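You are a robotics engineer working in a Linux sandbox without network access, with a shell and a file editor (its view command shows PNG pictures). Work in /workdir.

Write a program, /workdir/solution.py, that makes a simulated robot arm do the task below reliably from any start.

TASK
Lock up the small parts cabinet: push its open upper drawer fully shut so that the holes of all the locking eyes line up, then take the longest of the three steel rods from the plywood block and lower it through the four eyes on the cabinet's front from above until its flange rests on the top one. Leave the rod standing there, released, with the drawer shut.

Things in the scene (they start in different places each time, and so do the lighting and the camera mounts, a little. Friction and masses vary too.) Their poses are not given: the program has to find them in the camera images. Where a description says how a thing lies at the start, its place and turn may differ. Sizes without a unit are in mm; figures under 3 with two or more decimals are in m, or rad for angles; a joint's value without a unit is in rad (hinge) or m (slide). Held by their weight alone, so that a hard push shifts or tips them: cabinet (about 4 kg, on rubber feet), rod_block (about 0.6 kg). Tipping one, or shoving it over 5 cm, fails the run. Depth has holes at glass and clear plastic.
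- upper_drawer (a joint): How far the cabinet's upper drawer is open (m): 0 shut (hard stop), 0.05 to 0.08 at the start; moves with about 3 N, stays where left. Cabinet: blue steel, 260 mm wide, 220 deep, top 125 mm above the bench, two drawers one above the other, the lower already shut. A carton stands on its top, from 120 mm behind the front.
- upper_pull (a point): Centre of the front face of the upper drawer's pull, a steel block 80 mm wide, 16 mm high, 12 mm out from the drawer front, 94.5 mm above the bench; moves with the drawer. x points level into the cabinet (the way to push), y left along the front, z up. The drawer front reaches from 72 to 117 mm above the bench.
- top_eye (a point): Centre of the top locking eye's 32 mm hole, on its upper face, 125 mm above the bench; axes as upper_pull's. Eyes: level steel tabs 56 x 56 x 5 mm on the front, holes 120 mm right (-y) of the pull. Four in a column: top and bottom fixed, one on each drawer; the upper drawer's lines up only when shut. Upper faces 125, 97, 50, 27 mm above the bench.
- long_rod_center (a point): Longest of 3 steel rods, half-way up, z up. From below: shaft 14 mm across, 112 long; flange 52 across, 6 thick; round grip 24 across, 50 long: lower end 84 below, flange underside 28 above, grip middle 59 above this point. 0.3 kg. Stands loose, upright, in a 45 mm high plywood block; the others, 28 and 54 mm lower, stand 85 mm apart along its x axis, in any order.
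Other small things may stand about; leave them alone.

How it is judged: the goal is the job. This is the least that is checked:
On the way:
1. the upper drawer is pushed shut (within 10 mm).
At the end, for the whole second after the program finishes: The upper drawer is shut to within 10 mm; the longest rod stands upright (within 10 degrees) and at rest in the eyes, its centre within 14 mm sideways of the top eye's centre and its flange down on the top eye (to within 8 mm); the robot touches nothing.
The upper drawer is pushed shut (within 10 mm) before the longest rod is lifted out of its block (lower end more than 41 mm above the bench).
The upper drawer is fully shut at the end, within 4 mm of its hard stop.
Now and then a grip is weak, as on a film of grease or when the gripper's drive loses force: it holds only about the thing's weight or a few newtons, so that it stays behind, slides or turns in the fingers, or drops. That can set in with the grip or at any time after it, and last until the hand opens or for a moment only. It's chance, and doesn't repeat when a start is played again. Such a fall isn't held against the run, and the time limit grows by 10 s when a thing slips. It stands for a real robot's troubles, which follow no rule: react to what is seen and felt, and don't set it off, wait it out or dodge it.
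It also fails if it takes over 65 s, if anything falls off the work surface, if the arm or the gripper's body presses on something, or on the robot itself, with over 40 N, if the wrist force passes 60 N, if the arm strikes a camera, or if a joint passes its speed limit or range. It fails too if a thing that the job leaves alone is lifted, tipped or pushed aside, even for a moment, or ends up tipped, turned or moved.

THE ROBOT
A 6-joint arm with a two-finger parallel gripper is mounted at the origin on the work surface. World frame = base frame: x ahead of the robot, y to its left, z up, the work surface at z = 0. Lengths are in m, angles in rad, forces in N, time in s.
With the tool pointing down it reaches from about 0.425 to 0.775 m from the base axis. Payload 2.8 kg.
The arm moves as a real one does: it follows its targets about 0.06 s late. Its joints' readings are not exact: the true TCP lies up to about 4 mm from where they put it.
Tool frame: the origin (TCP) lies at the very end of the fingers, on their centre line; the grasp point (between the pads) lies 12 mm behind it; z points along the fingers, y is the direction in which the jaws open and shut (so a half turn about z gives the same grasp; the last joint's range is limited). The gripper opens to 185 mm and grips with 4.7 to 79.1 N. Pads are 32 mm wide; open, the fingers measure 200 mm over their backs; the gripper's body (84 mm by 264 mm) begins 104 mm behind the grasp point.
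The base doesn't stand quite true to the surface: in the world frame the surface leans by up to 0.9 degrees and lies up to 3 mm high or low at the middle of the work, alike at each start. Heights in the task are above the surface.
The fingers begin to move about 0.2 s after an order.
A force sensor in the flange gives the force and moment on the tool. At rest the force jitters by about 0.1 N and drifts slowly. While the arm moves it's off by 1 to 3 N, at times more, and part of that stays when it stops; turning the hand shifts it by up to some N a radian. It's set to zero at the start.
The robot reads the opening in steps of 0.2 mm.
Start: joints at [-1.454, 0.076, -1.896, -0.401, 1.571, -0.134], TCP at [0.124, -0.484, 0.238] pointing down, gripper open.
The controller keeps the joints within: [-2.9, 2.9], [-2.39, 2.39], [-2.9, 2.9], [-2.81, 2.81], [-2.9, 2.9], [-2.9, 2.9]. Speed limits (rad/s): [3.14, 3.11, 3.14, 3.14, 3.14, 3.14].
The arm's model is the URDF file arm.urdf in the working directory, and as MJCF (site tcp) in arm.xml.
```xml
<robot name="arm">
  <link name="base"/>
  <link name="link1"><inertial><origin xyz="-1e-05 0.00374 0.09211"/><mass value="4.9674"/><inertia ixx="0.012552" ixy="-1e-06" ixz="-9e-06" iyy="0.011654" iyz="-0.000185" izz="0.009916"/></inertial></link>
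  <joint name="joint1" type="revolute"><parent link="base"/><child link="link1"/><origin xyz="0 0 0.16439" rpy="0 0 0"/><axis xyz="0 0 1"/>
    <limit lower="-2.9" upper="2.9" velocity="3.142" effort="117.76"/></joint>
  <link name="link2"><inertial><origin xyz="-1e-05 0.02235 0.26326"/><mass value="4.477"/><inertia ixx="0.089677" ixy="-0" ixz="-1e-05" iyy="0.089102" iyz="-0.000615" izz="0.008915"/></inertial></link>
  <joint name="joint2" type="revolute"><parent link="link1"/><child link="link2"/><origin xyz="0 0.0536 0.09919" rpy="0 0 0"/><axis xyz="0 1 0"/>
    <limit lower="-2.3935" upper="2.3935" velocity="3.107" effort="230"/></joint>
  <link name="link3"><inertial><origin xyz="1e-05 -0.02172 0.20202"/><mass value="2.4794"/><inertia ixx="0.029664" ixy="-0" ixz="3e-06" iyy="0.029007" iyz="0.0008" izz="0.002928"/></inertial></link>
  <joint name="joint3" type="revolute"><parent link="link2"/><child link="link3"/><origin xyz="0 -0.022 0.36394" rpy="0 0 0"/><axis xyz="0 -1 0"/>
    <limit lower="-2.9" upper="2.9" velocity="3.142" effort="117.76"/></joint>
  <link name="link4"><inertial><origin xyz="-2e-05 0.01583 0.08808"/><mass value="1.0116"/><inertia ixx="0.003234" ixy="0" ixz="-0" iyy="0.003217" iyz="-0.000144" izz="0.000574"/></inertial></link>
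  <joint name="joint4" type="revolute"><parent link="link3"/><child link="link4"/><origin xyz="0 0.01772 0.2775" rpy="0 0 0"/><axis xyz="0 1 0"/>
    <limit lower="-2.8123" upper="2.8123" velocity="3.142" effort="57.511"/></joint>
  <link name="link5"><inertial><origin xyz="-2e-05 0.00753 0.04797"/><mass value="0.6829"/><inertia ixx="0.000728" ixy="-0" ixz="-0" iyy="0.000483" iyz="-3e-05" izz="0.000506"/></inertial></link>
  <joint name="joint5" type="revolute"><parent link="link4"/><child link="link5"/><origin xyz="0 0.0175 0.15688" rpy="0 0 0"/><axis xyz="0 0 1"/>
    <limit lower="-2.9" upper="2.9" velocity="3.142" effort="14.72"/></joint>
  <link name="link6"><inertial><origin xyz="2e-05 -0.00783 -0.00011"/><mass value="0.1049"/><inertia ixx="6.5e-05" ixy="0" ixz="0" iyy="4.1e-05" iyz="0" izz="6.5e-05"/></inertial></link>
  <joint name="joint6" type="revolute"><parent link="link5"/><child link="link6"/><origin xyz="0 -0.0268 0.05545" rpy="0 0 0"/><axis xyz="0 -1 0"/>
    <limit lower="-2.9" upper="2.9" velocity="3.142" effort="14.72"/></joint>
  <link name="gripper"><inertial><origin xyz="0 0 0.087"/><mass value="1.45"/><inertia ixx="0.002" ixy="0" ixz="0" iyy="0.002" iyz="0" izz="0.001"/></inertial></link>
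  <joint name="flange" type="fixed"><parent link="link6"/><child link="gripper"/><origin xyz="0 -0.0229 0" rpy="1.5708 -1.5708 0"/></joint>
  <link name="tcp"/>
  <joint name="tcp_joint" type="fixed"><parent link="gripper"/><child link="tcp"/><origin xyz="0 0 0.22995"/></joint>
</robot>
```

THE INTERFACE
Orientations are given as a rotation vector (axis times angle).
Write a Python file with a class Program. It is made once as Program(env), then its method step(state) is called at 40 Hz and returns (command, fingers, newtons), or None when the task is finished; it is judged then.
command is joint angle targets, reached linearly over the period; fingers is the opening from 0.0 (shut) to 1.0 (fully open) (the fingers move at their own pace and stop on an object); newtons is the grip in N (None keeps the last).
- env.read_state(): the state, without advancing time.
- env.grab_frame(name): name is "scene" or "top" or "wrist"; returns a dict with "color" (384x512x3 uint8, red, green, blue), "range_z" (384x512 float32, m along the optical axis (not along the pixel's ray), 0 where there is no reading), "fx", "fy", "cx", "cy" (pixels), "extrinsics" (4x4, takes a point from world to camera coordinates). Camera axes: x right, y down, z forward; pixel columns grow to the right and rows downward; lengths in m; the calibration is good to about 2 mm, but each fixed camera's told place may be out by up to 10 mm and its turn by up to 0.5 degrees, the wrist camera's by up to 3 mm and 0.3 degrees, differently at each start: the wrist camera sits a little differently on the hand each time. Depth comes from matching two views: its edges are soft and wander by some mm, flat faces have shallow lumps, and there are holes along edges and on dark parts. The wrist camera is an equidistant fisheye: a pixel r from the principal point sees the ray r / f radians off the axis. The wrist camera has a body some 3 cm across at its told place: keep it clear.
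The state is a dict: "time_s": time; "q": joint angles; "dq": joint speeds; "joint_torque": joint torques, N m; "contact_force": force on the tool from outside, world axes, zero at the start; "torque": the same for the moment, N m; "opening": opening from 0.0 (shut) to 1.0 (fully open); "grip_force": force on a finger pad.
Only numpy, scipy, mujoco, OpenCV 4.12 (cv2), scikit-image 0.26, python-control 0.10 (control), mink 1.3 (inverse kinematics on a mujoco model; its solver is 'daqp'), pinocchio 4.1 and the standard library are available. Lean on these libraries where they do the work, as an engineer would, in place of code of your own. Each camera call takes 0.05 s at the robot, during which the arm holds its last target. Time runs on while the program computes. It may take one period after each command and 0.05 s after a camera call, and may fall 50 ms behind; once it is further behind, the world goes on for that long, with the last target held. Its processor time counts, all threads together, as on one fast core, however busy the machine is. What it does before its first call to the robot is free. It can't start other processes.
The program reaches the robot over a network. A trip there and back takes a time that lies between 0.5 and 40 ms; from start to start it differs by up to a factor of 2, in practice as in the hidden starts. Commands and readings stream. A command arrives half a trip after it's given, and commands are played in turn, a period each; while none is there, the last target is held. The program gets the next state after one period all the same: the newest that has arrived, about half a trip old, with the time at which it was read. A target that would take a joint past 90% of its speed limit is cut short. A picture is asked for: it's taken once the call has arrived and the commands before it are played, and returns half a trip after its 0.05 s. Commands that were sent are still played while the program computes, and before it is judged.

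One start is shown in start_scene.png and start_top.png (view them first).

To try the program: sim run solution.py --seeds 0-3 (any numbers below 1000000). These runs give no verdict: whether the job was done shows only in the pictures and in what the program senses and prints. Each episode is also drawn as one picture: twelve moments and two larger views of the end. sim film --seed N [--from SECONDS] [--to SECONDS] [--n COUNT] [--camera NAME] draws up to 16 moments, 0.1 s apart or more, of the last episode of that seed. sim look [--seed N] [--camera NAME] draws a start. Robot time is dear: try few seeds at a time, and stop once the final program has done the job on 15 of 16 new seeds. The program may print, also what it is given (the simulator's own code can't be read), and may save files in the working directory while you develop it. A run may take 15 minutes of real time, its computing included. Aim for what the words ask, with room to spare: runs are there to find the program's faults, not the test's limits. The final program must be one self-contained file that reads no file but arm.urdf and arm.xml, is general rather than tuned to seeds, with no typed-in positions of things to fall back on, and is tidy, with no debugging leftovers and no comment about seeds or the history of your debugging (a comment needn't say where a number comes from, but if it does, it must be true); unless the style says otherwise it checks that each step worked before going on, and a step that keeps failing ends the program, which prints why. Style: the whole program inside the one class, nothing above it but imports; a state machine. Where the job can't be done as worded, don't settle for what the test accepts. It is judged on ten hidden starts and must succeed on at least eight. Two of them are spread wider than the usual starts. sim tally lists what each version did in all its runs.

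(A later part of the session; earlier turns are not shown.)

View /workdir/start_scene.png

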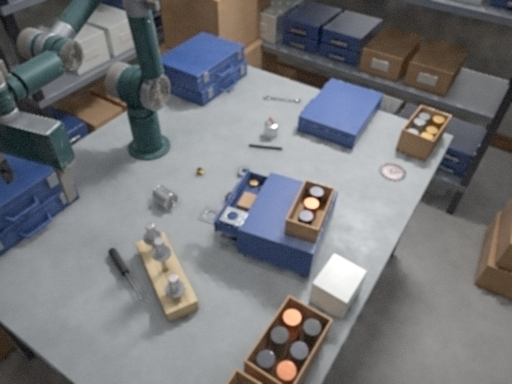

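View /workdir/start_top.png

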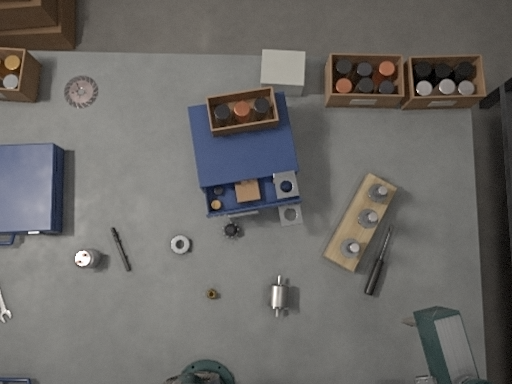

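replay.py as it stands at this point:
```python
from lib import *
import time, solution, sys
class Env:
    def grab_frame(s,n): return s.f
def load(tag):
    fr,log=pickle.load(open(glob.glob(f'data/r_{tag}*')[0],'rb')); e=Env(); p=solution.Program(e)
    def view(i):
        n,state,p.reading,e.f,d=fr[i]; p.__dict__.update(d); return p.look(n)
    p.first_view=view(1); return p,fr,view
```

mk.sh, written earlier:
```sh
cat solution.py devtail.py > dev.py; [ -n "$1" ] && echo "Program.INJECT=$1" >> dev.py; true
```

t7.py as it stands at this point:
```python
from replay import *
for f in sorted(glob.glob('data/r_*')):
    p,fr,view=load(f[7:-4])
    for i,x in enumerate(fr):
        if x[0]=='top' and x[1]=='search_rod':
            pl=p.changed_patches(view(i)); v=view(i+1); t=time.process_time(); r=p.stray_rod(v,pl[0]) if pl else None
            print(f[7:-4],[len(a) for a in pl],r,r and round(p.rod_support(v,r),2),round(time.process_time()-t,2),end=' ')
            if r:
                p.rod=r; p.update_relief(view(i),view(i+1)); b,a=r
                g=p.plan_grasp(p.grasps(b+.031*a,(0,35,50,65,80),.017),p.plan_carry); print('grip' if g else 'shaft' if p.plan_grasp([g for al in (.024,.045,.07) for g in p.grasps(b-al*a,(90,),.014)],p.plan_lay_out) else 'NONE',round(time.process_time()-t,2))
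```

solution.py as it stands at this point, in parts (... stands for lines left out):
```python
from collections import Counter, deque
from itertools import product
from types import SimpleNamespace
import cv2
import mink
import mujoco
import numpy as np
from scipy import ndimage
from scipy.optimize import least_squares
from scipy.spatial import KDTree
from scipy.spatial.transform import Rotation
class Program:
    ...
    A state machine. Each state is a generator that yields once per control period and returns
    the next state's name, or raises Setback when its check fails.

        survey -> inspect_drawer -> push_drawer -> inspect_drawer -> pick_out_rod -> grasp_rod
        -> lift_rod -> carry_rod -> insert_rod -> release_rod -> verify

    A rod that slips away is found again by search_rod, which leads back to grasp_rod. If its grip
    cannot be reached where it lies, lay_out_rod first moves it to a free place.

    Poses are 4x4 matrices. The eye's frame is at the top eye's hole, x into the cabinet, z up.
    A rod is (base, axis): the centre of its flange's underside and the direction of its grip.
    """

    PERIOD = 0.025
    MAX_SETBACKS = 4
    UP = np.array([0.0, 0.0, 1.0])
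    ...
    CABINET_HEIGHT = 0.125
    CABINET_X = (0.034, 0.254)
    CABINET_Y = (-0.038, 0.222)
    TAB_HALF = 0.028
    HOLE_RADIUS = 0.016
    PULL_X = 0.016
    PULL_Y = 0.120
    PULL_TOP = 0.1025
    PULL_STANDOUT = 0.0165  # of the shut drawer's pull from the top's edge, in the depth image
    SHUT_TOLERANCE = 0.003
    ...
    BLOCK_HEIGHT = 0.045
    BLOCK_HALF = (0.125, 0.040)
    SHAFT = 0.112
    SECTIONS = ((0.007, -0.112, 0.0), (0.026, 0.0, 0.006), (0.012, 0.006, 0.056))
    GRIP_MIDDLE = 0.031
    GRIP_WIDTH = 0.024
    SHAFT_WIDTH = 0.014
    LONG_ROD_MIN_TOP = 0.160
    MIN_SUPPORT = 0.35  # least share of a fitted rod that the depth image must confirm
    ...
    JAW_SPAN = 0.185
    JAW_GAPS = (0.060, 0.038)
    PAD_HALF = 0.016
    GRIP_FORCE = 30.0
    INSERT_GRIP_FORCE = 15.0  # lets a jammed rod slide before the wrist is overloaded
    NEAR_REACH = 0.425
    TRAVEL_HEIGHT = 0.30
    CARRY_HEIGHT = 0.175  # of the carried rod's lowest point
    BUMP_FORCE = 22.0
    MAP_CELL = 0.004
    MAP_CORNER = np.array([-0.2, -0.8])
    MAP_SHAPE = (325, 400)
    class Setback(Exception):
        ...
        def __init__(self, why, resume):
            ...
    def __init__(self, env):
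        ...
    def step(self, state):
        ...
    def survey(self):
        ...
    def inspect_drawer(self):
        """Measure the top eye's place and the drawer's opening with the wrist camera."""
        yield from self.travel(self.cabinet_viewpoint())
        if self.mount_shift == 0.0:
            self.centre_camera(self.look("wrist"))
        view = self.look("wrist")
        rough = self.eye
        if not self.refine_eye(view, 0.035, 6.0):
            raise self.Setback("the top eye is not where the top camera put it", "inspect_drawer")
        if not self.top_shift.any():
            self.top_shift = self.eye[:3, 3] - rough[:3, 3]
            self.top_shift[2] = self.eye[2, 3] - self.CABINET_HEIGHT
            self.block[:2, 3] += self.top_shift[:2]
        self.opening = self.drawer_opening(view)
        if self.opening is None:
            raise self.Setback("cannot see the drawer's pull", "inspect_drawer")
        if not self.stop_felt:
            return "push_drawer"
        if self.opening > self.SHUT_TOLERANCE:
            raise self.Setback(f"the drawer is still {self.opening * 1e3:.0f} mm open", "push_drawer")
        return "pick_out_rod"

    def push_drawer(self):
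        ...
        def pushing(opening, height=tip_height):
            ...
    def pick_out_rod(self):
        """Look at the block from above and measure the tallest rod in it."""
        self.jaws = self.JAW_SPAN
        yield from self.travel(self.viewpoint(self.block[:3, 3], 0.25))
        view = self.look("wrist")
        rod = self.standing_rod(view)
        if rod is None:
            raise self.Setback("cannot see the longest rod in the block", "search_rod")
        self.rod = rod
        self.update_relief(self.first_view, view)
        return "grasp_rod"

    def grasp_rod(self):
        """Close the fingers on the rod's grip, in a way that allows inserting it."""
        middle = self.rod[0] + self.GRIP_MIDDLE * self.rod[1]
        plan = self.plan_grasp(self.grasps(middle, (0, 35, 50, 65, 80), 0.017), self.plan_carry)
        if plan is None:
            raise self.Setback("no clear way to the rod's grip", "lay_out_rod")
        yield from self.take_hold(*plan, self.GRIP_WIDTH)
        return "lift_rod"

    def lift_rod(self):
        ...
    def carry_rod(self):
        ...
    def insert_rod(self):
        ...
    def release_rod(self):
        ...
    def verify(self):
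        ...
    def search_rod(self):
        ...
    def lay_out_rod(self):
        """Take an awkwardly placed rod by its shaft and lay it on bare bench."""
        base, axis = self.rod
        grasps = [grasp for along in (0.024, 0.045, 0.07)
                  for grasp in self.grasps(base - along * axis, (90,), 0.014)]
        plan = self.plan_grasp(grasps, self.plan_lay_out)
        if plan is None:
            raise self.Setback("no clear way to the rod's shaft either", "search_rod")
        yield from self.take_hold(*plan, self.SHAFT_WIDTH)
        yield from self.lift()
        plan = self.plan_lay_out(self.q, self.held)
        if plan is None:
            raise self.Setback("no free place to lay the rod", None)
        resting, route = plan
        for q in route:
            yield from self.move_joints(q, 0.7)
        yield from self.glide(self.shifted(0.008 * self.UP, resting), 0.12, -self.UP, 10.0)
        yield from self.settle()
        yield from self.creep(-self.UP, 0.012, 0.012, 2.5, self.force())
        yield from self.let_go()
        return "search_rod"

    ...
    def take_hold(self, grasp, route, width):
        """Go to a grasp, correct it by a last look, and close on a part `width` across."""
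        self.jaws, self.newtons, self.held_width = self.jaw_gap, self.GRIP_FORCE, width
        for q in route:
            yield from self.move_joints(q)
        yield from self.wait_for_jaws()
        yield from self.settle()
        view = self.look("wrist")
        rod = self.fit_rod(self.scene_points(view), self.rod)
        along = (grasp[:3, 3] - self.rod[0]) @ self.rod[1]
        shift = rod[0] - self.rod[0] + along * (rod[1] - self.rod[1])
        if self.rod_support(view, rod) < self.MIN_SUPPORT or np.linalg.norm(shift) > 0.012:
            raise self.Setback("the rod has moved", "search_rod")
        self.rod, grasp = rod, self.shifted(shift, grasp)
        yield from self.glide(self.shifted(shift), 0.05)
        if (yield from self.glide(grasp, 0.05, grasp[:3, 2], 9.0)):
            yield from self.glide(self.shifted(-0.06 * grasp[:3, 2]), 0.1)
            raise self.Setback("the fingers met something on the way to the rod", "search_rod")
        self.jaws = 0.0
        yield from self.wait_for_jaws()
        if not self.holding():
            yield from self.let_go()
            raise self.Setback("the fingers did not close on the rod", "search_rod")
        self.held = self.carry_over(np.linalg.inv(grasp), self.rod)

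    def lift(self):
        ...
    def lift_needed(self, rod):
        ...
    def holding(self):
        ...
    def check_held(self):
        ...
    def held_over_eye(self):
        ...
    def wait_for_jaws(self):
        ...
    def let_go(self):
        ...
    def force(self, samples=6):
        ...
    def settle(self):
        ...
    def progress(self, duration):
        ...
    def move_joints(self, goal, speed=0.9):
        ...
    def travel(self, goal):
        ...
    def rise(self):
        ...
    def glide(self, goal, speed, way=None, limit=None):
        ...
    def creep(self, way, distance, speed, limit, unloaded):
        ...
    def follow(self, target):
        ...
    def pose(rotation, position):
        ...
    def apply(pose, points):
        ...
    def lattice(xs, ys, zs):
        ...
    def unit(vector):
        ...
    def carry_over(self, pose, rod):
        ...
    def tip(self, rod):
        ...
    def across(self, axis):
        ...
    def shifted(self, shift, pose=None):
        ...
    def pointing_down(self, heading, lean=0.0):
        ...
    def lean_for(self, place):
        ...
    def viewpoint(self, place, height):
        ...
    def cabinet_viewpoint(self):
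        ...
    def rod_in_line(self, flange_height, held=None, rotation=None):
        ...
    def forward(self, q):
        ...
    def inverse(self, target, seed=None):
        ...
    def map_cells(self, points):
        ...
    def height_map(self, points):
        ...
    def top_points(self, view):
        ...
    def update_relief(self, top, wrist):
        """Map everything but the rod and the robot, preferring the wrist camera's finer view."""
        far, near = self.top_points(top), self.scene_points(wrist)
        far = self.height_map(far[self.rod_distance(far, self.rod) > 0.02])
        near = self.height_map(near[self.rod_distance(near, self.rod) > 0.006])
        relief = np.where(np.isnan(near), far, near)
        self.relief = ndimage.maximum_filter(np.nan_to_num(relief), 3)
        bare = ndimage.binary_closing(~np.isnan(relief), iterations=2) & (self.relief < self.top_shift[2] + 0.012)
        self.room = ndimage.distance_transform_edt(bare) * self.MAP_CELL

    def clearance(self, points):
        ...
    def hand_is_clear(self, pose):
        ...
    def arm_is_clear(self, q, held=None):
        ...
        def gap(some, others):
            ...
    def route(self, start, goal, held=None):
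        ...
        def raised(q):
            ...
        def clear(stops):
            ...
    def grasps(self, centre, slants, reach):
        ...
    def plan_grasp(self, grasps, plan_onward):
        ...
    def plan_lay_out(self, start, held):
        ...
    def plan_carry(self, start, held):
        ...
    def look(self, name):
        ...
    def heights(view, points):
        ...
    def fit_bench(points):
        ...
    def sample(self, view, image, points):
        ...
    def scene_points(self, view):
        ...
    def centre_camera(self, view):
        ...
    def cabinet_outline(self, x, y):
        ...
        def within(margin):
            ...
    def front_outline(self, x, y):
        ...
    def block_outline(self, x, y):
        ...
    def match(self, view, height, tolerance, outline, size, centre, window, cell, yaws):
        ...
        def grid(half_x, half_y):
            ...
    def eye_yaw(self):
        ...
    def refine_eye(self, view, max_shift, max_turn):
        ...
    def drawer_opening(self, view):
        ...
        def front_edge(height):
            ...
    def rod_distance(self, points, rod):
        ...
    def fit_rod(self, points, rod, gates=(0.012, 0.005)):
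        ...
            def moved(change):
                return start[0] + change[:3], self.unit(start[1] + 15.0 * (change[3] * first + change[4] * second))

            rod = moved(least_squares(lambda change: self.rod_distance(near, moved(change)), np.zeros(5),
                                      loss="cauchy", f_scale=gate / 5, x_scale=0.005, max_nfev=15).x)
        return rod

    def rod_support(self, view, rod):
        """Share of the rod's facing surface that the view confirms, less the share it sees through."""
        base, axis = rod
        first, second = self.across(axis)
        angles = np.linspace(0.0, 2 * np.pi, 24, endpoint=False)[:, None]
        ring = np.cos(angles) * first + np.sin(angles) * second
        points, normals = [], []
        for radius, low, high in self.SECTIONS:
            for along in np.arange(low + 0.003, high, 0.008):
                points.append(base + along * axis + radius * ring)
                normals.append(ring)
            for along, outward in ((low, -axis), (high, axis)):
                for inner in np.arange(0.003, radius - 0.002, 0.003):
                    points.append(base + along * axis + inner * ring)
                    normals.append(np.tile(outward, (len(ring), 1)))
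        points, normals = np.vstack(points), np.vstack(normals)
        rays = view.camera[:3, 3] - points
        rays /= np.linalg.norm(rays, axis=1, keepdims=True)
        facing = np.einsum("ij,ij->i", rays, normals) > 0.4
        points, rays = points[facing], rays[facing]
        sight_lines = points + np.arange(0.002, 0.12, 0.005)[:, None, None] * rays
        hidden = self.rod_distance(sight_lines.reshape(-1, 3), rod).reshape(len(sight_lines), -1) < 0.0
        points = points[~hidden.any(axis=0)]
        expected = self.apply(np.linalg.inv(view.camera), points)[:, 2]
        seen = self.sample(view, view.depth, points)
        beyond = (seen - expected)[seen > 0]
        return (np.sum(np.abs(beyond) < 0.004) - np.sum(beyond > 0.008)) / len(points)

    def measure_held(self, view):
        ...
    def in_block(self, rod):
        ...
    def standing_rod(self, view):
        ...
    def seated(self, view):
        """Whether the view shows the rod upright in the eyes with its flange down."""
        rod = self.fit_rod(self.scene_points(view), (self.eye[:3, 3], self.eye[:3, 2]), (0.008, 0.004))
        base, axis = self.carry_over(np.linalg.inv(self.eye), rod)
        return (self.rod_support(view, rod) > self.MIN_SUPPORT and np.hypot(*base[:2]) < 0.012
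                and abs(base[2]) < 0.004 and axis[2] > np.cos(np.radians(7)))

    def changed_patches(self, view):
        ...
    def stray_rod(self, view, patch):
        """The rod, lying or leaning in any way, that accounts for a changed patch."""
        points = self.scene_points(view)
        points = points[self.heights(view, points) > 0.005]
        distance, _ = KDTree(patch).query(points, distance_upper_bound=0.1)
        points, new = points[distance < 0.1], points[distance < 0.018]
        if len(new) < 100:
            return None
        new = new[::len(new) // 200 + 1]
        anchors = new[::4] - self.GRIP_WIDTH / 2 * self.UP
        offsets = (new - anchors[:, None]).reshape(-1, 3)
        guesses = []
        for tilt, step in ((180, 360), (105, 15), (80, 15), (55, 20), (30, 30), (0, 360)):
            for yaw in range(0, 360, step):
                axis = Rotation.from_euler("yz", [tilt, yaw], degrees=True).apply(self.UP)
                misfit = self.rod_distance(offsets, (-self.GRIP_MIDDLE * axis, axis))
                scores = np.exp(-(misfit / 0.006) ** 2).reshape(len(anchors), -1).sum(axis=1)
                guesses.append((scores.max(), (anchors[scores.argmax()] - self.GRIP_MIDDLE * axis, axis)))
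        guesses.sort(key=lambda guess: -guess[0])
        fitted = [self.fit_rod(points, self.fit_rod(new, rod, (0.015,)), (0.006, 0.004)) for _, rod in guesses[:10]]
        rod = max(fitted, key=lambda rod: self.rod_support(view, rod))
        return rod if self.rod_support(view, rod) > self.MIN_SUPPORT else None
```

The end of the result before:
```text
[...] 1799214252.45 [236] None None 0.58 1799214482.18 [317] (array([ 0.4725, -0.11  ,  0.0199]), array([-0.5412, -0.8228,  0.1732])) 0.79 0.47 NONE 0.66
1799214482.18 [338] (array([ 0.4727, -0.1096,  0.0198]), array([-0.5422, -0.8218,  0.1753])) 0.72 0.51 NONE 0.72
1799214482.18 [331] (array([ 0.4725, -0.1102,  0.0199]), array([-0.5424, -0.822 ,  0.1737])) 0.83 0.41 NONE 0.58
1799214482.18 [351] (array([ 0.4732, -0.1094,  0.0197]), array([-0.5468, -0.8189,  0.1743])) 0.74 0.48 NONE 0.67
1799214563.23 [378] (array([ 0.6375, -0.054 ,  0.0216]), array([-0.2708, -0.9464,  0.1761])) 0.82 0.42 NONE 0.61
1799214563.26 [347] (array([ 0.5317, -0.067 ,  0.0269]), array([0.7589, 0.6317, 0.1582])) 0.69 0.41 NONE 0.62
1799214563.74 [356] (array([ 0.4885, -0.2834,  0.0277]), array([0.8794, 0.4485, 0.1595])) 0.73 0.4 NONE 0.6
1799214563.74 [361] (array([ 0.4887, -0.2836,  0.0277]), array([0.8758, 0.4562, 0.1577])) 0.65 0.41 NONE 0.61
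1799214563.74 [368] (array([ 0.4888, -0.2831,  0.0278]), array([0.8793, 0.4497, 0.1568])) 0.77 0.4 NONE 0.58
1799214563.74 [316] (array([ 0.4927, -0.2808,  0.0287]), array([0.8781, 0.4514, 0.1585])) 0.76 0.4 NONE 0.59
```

```bash
cd /workdir; python - <<'E'
s=open('solution.py').read()
i=s.index("        anchors = new[::4]"); j=s.index("        rod = max(fitted")
s=s[:i]+'''        offsets = (new - new[::4, None]).reshape(-1, 3)

        def best_placed(tilt, yaw):
            """Score and pose of the rod so turned, with the best of some points on top of its grip."""
            axis = Rotation.from_euler("yz", [tilt, yaw], degrees=True).apply(self.UP)
            base = -self.GRIP_MIDDLE * axis - (0.012 + 0.013 * axis[2] ** 2) * self.UP
            closeness = np.exp(-(self.rod_distance(offsets, (base, axis)) / 0.006) ** 2)
            scores = closeness.reshape(-1, len(new)).sum(axis=1)
            return scores.max(), (new[::4][scores.argmax()] + base, axis)

        fitted = []
        for tilt, step in ((0, 360), (25, 30), (55, 20), (80, 15), (105, 15), (140, 30), (180, 360)):
            guesses = sorted((best_placed(tilt, yaw) for yaw in range(0, 360, step)), key=lambda guess: -guess[0])
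            fitted += [self.fit_rod(points, self.fit_rod(new, rod, (0.015,)), (0.006, 0.004))
                       for _, rod in guesses[:2]]
'''+s[j:]
open('solution.py','w').write(s)
E
sed -i 's/p.rod=r; p.update_relief(view(i),view(i+1));/a_,b_=view(i),view(i+1); p.rod=r; p.update_relief(a_,b_);/' t7.py; export OMP_NUM_THREADS=1 OPENBLAS_NUM_THREADS=1; python t7.py
```

```text
1799214252.36 [391] (array([0.1343, 0.3307, 0.0211]), array([0.5275, 0.8344, 0.1598])) 0.7 0.57 grip 0.79
1799214252.37 [503] (array([ 0.3866, -0.1074,  0.0212]), array([-0.0941,  0.9654, -0.2433])) 0.61 0.63 shaft 0.87
1799214252.37 [460] (array([ 0.3864, -0.1075,  0.0212]), array([-0.099 ,  0.9646, -0.2443])) 0.67 0.63 shaft 0.87
1799214252.37 [473] (array([ 0.3869, -0.1128,  0.0225]), array([-0.1015,  0.9649, -0.2421])) 0.51 0.6 shaft 0.82
1799214252.37 [513] (array([ 0.3863, -0.1073,  0.0212]), array([-0.099 ,  0.9651, -0.2426])) 0.62 0.64 shaft 0.84
1799214252.45 [236] (array([ 0.5177, -0.0227,  0.1227]), array([-0.0195, -0.0545,  0.9983])) 0.59 0.66 grip 0.86
1799214482.18 [317] (array([ 0.4725, -0.11  ,  0.0199]), array([-0.5412, -0.8228,  0.1732])) 0.79 0.56 NONE 0.82
1799214482.18 [338] (array([ 0.4727, -0.1096,  0.0198]), array([-0.5422, -0.8218,  0.1753])) 0.72 0.59 grip 0.86
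1799214482.18 [331] (array([ 0.4725, -0.1102,  0.0199]), array([-0.5424, -0.822 ,  0.1737])) 0.83 0.55 NONE 0.87
1799214482.18 [351] (array([ 0.4732, -0.1094,  0.0197]), array([-0.5468, -0.8189,  0.1743])) 0.74 0.52 NONE 0.77
1799214563.23 [378] (array([ 0.6375, -0.054 ,  0.0216]), array([-0.2708, -0.9464,  0.1761])) 0.82 0.55 grip 0.77
1799214563.26 [347] (array([ 0.5317, -0.067 ,  0.0269]), array([0.7589, 0.6317, 0.1582])) 0.69 0.47 grip 0.71
1799214563.74 [356] (array([ 0.4885, -0.2834,  0.0277]), array([0.8794, 0.4485, 0.1595])) 0.73 0.51 grip 0.71
1799214563.74 [361] (array([ 0.4887, -0.2836,  0.0277]), array([0.8758, 0.4562, 0.1577])) 0.65 0.53 grip 0.76
1799214563.74 [368] (array([ 0.4888, -0.2831,  0.0278]), array([0.8793, 0.4497, 0.1568])) 0.77 0.55 grip 0.74
1799214563.74 [316] (array([ 0.4889, -0.2828,  0.0279]), array([0.8783, 0.4509, 0.1589])) 0.72 0.49 grip 0.69
```

```bash
cd /workdir; cat > t8.py <<'E'
from replay import *
p,fr,view=load('1799214482.18'); i=7
pl=p.changed_patches(view(i)); a_,v=view(i),view(i+1); p.rod=p.stray_rod(v,pl[0]); p.update_relief(a_,v); b,a=p.rod
print(p.top_shift,v.bench)
for G in (p.grasps(b+.031*a,(0,35,50,65,80),.017),[g for al in (.024,.045,.07) for g in p.grasps(b-al*a,(90,),.014)]):
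  print()
  for g in G:
    p.jaw_gap=.038; q=p.inverse(g); c=p.clearance(p.apply(g,p.finger_points[.038]))
    if c>-.002: print(g[:3,3],g[:3,2],round(c,4),round(p.clearance(p.apply(g,p.body_points)),3),q,q is not None and p.arm_is_clear(q))
cv2.imwrite('m.png',cv2.resize(hm(p.relief[::-1,::-1],-.02,.04)[100:220,170:290],None,fx=7,fy=7,interpolation=0))
E
python t8.py
```

View /workdir/m.png

```text
Traceback (most recent call last):
  File "/workdir/t8.py", line 3, in <module>
    pl=p.changed_patches(view(i)); a_,v=view(i),view(i+1); p.rod=p.stray_rod(v,pl[0]); p.update_relief(a_,v); b,a=p.rod
                                                                 ~~~~~~~~~~~^^^^^^^^^
  File "/workdir/solution.py", line 1010, in stray_rod
    points = self.scene_points(view)
  File "/workdir/solution.py", line 794, in scene_points
    x, y, z = self.apply(np.linalg.inv(view.tool), points).T
                                       ^^^^^^^^^
AttributeError: 'types.SimpleNamespace' object has no attribute 'tool'
```

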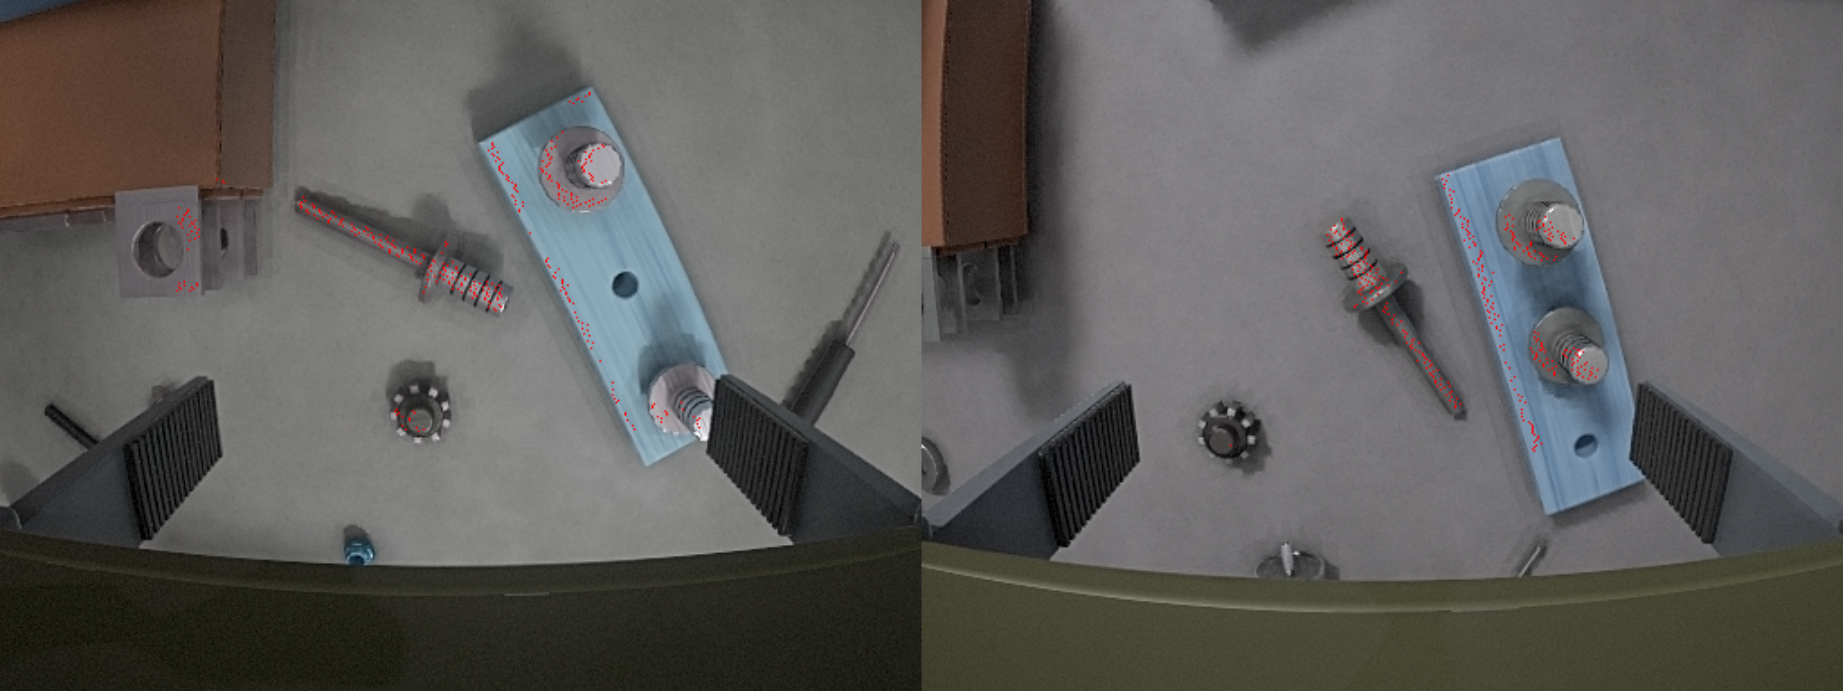

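```bash
cd /workdir; sed -i 's/; i=7/; i=8/' t8.py; python t8.py
```

View /workdir/m.png

```text
[ 0.0062 -0.0112 -0.0053] [-0.0049 -0.0055 -0.0035]

[ 0.4614 -0.1268  0.0149] [ 0.3888  0.591  -0.7068] 0.0019 -0.017 [-0.8381  0.6999 -2.3954 -1.276   2.3244 -1.9259] False
[ 0.4595 -0.1297  0.0132] [ 0.275   0.418  -0.8658] 0.0047 0.008 [-0.7198  0.6678 -2.426  -1.4436  2.0893 -1.7298] False
[ 0.4576 -0.1326  0.0124] [ 0.1425  0.2166 -0.9658] 0.008 -0.025 [-0.5788  0.6273 -2.4079 -1.4653  1.833  -1.5677] False
[ 0.4614 -0.1268  0.0149] [ 0.3888  0.591  -0.7068] 0.0019 -0.017 [-0.8381  0.6998 -2.3954 -1.276   2.3244  1.2157] False
[ 0.4627 -0.1316  0.0139] [ 0.4983  0.2807 -0.8203] -0.0007 0.018 [-0.7505  1.0873 -2.6263 -2.3506  2.1474 -1.8316] False
[ 0.4595 -0.1297  0.0132] [ 0.275   0.418  -0.8658] 0.0047 0.008 [-0.7198  0.6677 -2.426  -1.4436  2.0893  1.4118] False
[ 0.4557 -0.1355  0.0122] [ 0.0002  0.0004 -1.    ] 0.0108 0.03 [-0.4303  0.5988 -2.3498 -1.3778  1.5712 -1.4193] True
[ 0.4576 -0.1326  0.0124] [ 0.1425  0.2166 -0.9658] 0.008 -0.025 [-0.5788  0.6273 -2.4079 -1.4653  1.833   1.5739] False
[ 0.4557 -0.1355  0.0122] [ 0.0002  0.0004 -1.    ] 0.0108 0.03 [-0.4303  0.5988 -2.3498 -1.3778  1.5712  1.7223] True
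[ 0.4542 -0.1302  0.0131] [-0.1113  0.3948 -0.912 ] 0.0013 -0.056 [-0.584   0.554  -2.0372 -0.6922  1.8421 -1.5114] False
[ 0.4627 -0.1316  0.0139] [ 0.4983  0.2807 -0.8203] -0.0007 0.009 [-0.7505  1.0873 -2.6263 -2.3506  2.1474  1.31  ] False
[ 0.4542 -0.1302  0.0131] [-0.1113  0.3948 -0.912 ] 0.0013 -0.056 [-0.584   0.554  -2.0372 -0.6922  1.8421  1.6302] False
[ 0.4521 -0.133   0.013 ] [-0.2755  0.1941 -0.9415] 0.0031 -0.012 [-0.4595  0.5621 -1.9508 -0.6022  1.6226 -1.3962] False
[ 0.4595 -0.1378  0.013 ] [ 0.2873 -0.1761 -0.9415] 0.002 0.039 [-0.402   1.0282 -2.5939 -2.3916  1.5211 -1.4606] False
[ 0.4595 -0.1378  0.013 ] [ 0.2873 -0.1761 -0.9415] 0.002 0.039 [-0.402   1.0282 -2.5939 -2.3916  1.5211  1.6809] False
[ 0.4521 -0.133   0.013 ] [-0.2755  0.1941 -0.9415] 0.0031 -0.012 [-0.4595  0.5621 -1.9508 -0.6022  1.6226  1.7454] False

[ 0.4845 -0.0917  0.0059] [-0.0952 -0.1447 -0.9849] 0.0023 0.081 [-0.2304  0.6257 -2.2074 -1.2018  1.4074  1.9272] False
[ 0.4845 -0.0917  0.0059] [-0.0952 -0.1447 -0.9849] 0.0023 0.048 [-0.2304  0.6257 -2.2074 -1.2018  1.4074 -1.2144] False
[ 0.4959 -0.0744  0.0023] [-0.0952 -0.1447 -0.9849] -0.0007 0.04 [-0.1929  0.6438 -2.1712 -1.1776  1.4098  1.9651] False
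[ 0.4959 -0.0744  0.0023] [-0.0952 -0.1447 -0.9849] -0.0007 0.04 [-0.1929  0.6438 -2.1712 -1.1776  1.4098 -1.1765] False
```

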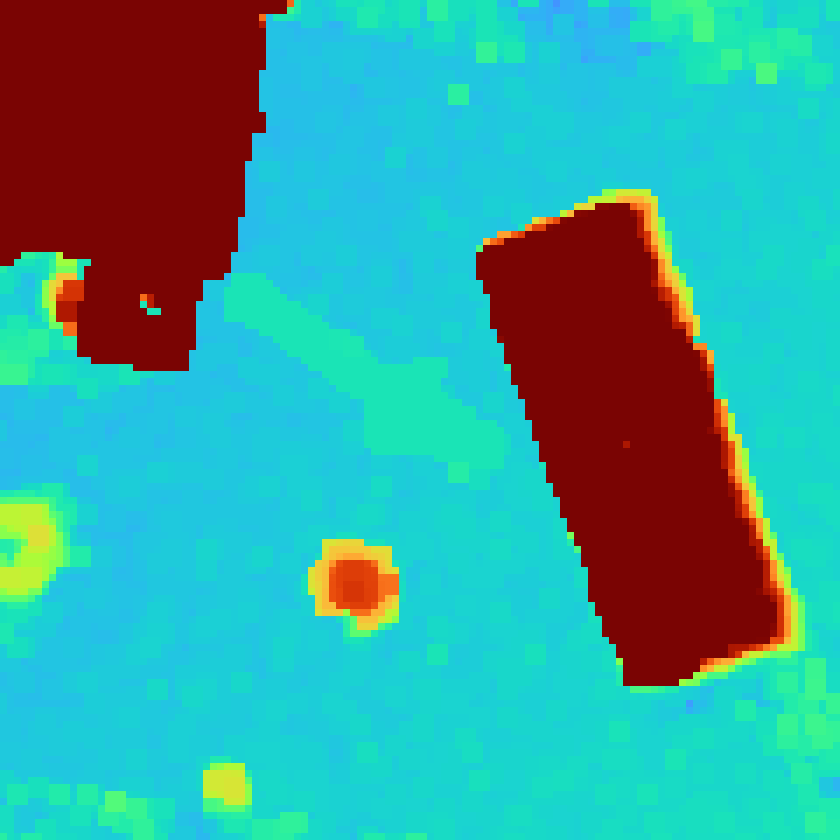

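```bash
cd /workdir; python - <<'E'
s=open('solution.py').read()
def rep(a,b):
    global s
    assert s.count(a)==1,(s.count(a),a); s=s.replace(a,b)
rep("ndimage.maximum_filter(np.nan_to_num(relief), 3)","ndimage.maximum_filter(np.nan_to_num(relief, nan=bench), 3)")
rep("        relief = np.where(np.isnan(near), far, near)\n","        relief = np.where(np.isnan(near), far, near)\n        bench = self.rod[0][2] - self.heights(wrist, self.rod[0])\n")
rep("(self.relief < self.top_shift[2] + 0.012)","(self.relief < bench + 0.013)")
rep("(90,), 0.014)","(90,), 0.012)")
rep("    def rod_support(",'''    def refit_rod(self, view, rod):
        """Fit again from a few places along the axis, where a fit can stick; None if none is borne out."""
        points = self.scene_points(view)
        points = points[np.linalg.norm(points - rod[0], axis=1) < 0.15]
        fits = [self.fit_rod(points, (rod[0] + slide * rod[1], rod[1]), (0.008, 0.004))
                for slide in (0.0, 0.005, -0.005)]
        supports = [self.rod_support(view, fit) for fit in fits]
        return fits[np.argmax(supports)] if max(supports) > self.MIN_SUPPORT else None

    def rod_support(''')
rep('''        rod = max(fitted, key=lambda rod: self.rod_support(view, rod))
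        return rod if self.rod_support(view, rod) > self.MIN_SUPPORT else None
''','''        return self.refit_rod(view, max(fitted, key=lambda rod: self.rod_support(view, rod)))
''')
rep('''        view = self.look("wrist")
        rod = self.fit_rod(self.scene_points(view), self.rod)
''','''        rod = self.refit_rod(self.look("wrist"), self.rod)
        if rod is None or np.linalg.norm(rod[0] - self.rod[0]) > 0.012:
            raise self.Setback("the rod has moved", "search_rod")
''')
rep('''        if self.rod_support(view, rod) < self.MIN_SUPPORT or np.linalg.norm(shift) > 0.012:
            raise self.Setback("the rod has moved", "search_rod")
''','')
rep('''        rod = self.fit_rod(self.scene_points(view), (self.eye[:3, 3], self.eye[:3, 2]), (0.008, 0.004))
        base, axis = self.carry_over(np.linalg.inv(self.eye), rod)
        return (self.rod_support(view, rod) > self.MIN_SUPPORT and np.hypot(*base[:2]) < 0.012
                and abs(base[2]) < 0.004 and axis[2] > np.cos(np.radians(7)))
''','''        rod = self.refit_rod(view, (self.eye[:3, 3], self.eye[:3, 2]))
        if rod is None:
            return False
        base, axis = self.carry_over(np.linalg.inv(self.eye), rod)
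        return np.hypot(*base[:2]) < 0.012 and abs(base[2]) < 0.004 and axis[2] > np.cos(np.radians(7))
''')
open('solution.py','w').write(s)
E
sed -i 's/(90,),.014/(90,),.012/' t7.py; export OMP_NUM_THREADS=1 OPENBLAS_NUM_THREADS=1; python t7.py
cat >> devtail.py <<'E'
    FORCE_LAYOUT=False
    def grasp_rod(s):
        if s.FORCE_LAYOUT and s.rod[1][2]<.8:
            s.FORCE_LAYOUT=False; raise s.Setback("forced","lay_out_rod")
        return (yield from super().grasp_rod())
E
sh mk.sh "('carry_rod',0.45,'open',0.4); Program.FORCE_LAYOUT=True"; sim run dev.py --seeds 8-10
```

```text
1799214252.36 [391] (array([0.1346, 0.3308, 0.0209]), array([0.5281, 0.834 , 0.16  ])) 0.76 0.65 grip 0.86
1799214252.37 [503] (array([ 0.3866, -0.1077,  0.0212]), array([-0.0932,  0.9651, -0.2448])) 0.61 0.79 shaft 1.01
1799214252.37 [460] (array([ 0.3864, -0.1076,  0.0212]), array([-0.0984,  0.9644, -0.2456])) 0.68 0.71 shaft 0.91
1799214252.37 [473] (array([ 0.3861, -0.1072,  0.0211]), array([-0.0996,  0.9648, -0.2433])) 0.68 0.68 shaft 0.9
1799214252.37 [513] (array([ 0.3864, -0.1075,  0.0212]), array([-0.1026,  0.9646, -0.2429])) 0.63 0.75 shaft 0.96
1799214252.45 [236] (array([ 0.5199, -0.0228,  0.1227]), array([-0.0055, -0.0489,  0.9988])) 0.43 0.81 grip 1.03
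1799214482.18 [317] (array([ 0.4727, -0.1097,  0.0198]), array([-0.5428, -0.8215,  0.1747])) 0.8 0.67 shaft 0.96
1799214482.18 [338] (array([ 0.4725, -0.1098,  0.0198]), array([-0.5467, -0.8186,  0.1763])) 0.77 0.64 grip 0.9
1799214482.18 [331] (array([ 0.4726, -0.1102,  0.0199]), array([-0.5444, -0.8204,  0.1751])) 0.88 0.69 shaft 1.07
1799214482.18 [351] (array([ 0.4732, -0.1095,  0.0196]), array([-0.5487, -0.8176,  0.1744])) 0.75 0.67 shaft 1.06
1799214563.23 [378] (array([ 0.6374, -0.0538,  0.0214]), array([-0.2715, -0.9467,  0.1736])) 0.83 0.63 grip 0.88
1799214563.26 [347] (array([ 0.5315, -0.0671,  0.0269]), array([0.7581, 0.6328, 0.1578])) 0.7 0.67 grip 0.91
1799214563.74 [356] (array([ 0.4886, -0.2831,  0.0277]), array([0.8792, 0.4489, 0.1595])) 0.75 0.61 grip 0.84
1799214563.74 [361] (array([ 0.4886, -0.2836,  0.0276]), array([0.8763, 0.4546, 0.1595])) 0.71 0.66 grip 0.92
1799214563.74 [368] (array([ 0.4889, -0.2829,  0.0278]), array([0.8797, 0.4489, 0.1569])) 0.81 0.72 grip 0.95
1799214563.74 [316] (array([ 0.4889, -0.283 ,  0.0279]), array([0.8746, 0.4572, 0.1615])) 0.76 0.6 grip 0.83
seed 8: ran (51.63 s, 2.21 s of it while the program computed)
  peaks (forces smoothed over 0.04 s; joint_speed as a share of its limit): {'wrist_N': 18.34, 'joint_speed': 0.54}
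  printed:
    tag 1799214810.50
    0.0 survey
    0.8 inspect_drawer
      opening 0.07693493837842826 shift 0.0013
    2.7 push_drawer
    8.5 inspect_drawer
      opening 0.000488213849625066 shift 0.0013
    9.3 pick_out_rod
      rod [ 0.4037 -0.206   0.1166] [0.0231 0.006  0.9997] 0.85
    10.8 grasp_rod
    14.0 lift_rod
      held True [0.0012 0.0013 0.0137] [-0.0176 -0.0298 -0.9994] sup 0.75
    15.9 carry_rod
      INJECT open
    carry_rod: the rod has dropped out of the fingers; going to search_rod
    17.5 search_rod
      rod [ 0.5624 -0.062   0.0228] [0.7004 0.6969 0.154 ] 0.78
    grasp_rod: forced; going to lay_out_rod
    21.2 lay_out_rod
      held True [ 0.0245 -0.0001 -0.0088] [1.     0.0036 0.0008] sup 0.75
    34.1 search_rod
      rod [0.4685 0.1696 0.0207] [ 0.3376 -0.9242  0.1784] 0.85
    grasp_rod: no clear way to the rod's grip; going to lay_out_rod
    lay_out_rod: no clear way to the rod's shaft either; going to search_rod
      rod [0.4686 0.1699 0.0205] [ 0.3363 -0.9247  0.1782] 0.85
    grasp_rod: no clear way to the rod's grip; going to lay_out_rod
    lay_out_rod: no clear way to the rod's shaft either; going to search_rod
      rod [0.4688 0.1692 0.0207] [ 0.3407 -0.9229  0.1796] 0.82
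    Giving up in grasp_rod: no clear way to the rod's grip
    49.8 grasp_rod
seed 9: ran (58.08 s, 1.48 s of it while the program computed)
  peaks (forces smoothed over 0.04 s; joint_speed as a share of its limit): {'wrist_N': 18.54, 'joint_speed': 0.63}
  printed:
    tag 1799214810.62
    0.0 survey
    0.8 inspect_drawer
      opening 0.07315115704460375 shift -0.0009
    2.8 push_drawer
    8.3 inspect_drawer
      opening 0.00029318083881026136 shift -0.0009
    9.1 pick_out_rod
      rod [ 0.4218 -0.2586  0.1172] [-0.0476 -0.0069  0.9988] 0.93
    10.7 grasp_rod
    13.9 lift_rod
      held True [0.0024 0.0008 0.0136] [-0.0203 -0.0148 -0.9997] sup 0.76
    15.9 carry_rod
      INJECT open
    carry_rod: the rod has dropped out of the fingers; going to search_rod
    17.6 search_rod
      rod [ 0.5572 -0.0524  0.0232] [0.6155 0.7715 0.1609] 0.7
    grasp_rod: forced; going to lay_out_rod
    21.3 lay_out_rod
      held True [ 0.0241  0.0001 -0.0087] [ 1.     -0.001   0.0005] sup 0.76
    32.5 search_rod
      rod [0.1747 0.4684 0.0179] [-0.9233  0.3483  0.1617] 0.63
    39.7 grasp_rod
    43.3 lift_rod
      held True [ 0.028  -0.0003 -0.0007] [-0.9068  0.0016 -0.4216] sup 0.91
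    45.4 carry_rod
    48.4 insert_rod
      held True [ 0.0283 -0.0002 -0.0008] [-0.9089  0.0034 -0.4171] sup 0.83
      held True [ 0.0281 -0.0002 -0.0009] [-0.9084  0.0027 -0.418 ] sup 0.85
    53.5 release_rod
    54.5 verify
      seated [ 0.0019 -0.0001  0.    ] [ 0.0024 -0.0088  1.    ] 0.8
      opening 0.0005069584473018779 shift -0.0009
    The drawer is shut and the rod stands in the eyes.
seed 10: ran (59.73 s, 1.51 s of it while the program computed)
  peaks (forces smoothed over 0.04 s; joint_speed as a share of its limit): {'wrist_N': 15.81, 'joint_speed': 0.53}
  printed:
    tag 1799214810.58
    0.0 survey
    0.8 inspect_drawer
      opening 0.06581726081721774 shift 0.0023
    2.7 push_drawer
    8.4 inspect_drawer
      opening -0.00010201953756337756 shift 0.0023
    9.2 pick_out_rod
      rod [ 0.5753 -0.3035  0.1154] [-0.0008 -0.0043  1.    ] 0.83
    10.8 grasp_rod
    14.1 lift_rod
      held True [ 0.0014 -0.0008  0.0137] [-0.0303  0.0151 -0.9994] sup 0.75
    16.0 carry_rod
      INJECT open
    carry_rod: the rod has dropped out of the fingers; going to search_rod
    17.7 search_rod
      rod [ 0.6255 -0.0966  0.0212] [0.3259 0.931  0.1644] 0.76
    grasp_rod: forced; going to lay_out_rod
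    21.4 lay_out_rod
      held True [ 0.0243 -0.0001 -0.0083] [1.     0.004  0.0089] sup 0.75
    35.4 search_rod
      rod [ 0.4318 -0.1152  0.021 ] [-0.2636 -0.9485  0.1754] 0.83
    40.3 grasp_rod
    44.9 lift_rod
      held True [ 0.0255 -0.0003  0.0035] [-0.8361  0.0029 -0.5486] sup 0.88
    47.0 carry_rod
    49.1 insert_rod
      held True [ 0.0242 -0.0003  0.0051] [-0.803   0.0049 -0.5959] sup 0.82
      held True [ 0.0241 -0.0002  0.005 ] [-0.8016  0.003  -0.5978] sup 0.86
      held True [ 0.0241 -0.0004  0.0051] [-0.8021  0.002  -0.5972] sup 0.85
    54.6 release_rod
    55.6 verify
      seated [0.0016 0.002  0.0001] [-0.0052 -0.0047  1.    ] 0.69
      opening 0.0005132507167380923 shift 0.0023
    The drawer is shut and the rod stands in the eyes.
seed 8 drawn, picture: /workdir/pics/film_17_8.png
seed 9 drawn, picture: /workdir/pics/film_17_9.png
seed 10 drawn, picture: /workdir/pics/film_17_10.png
3 run
```

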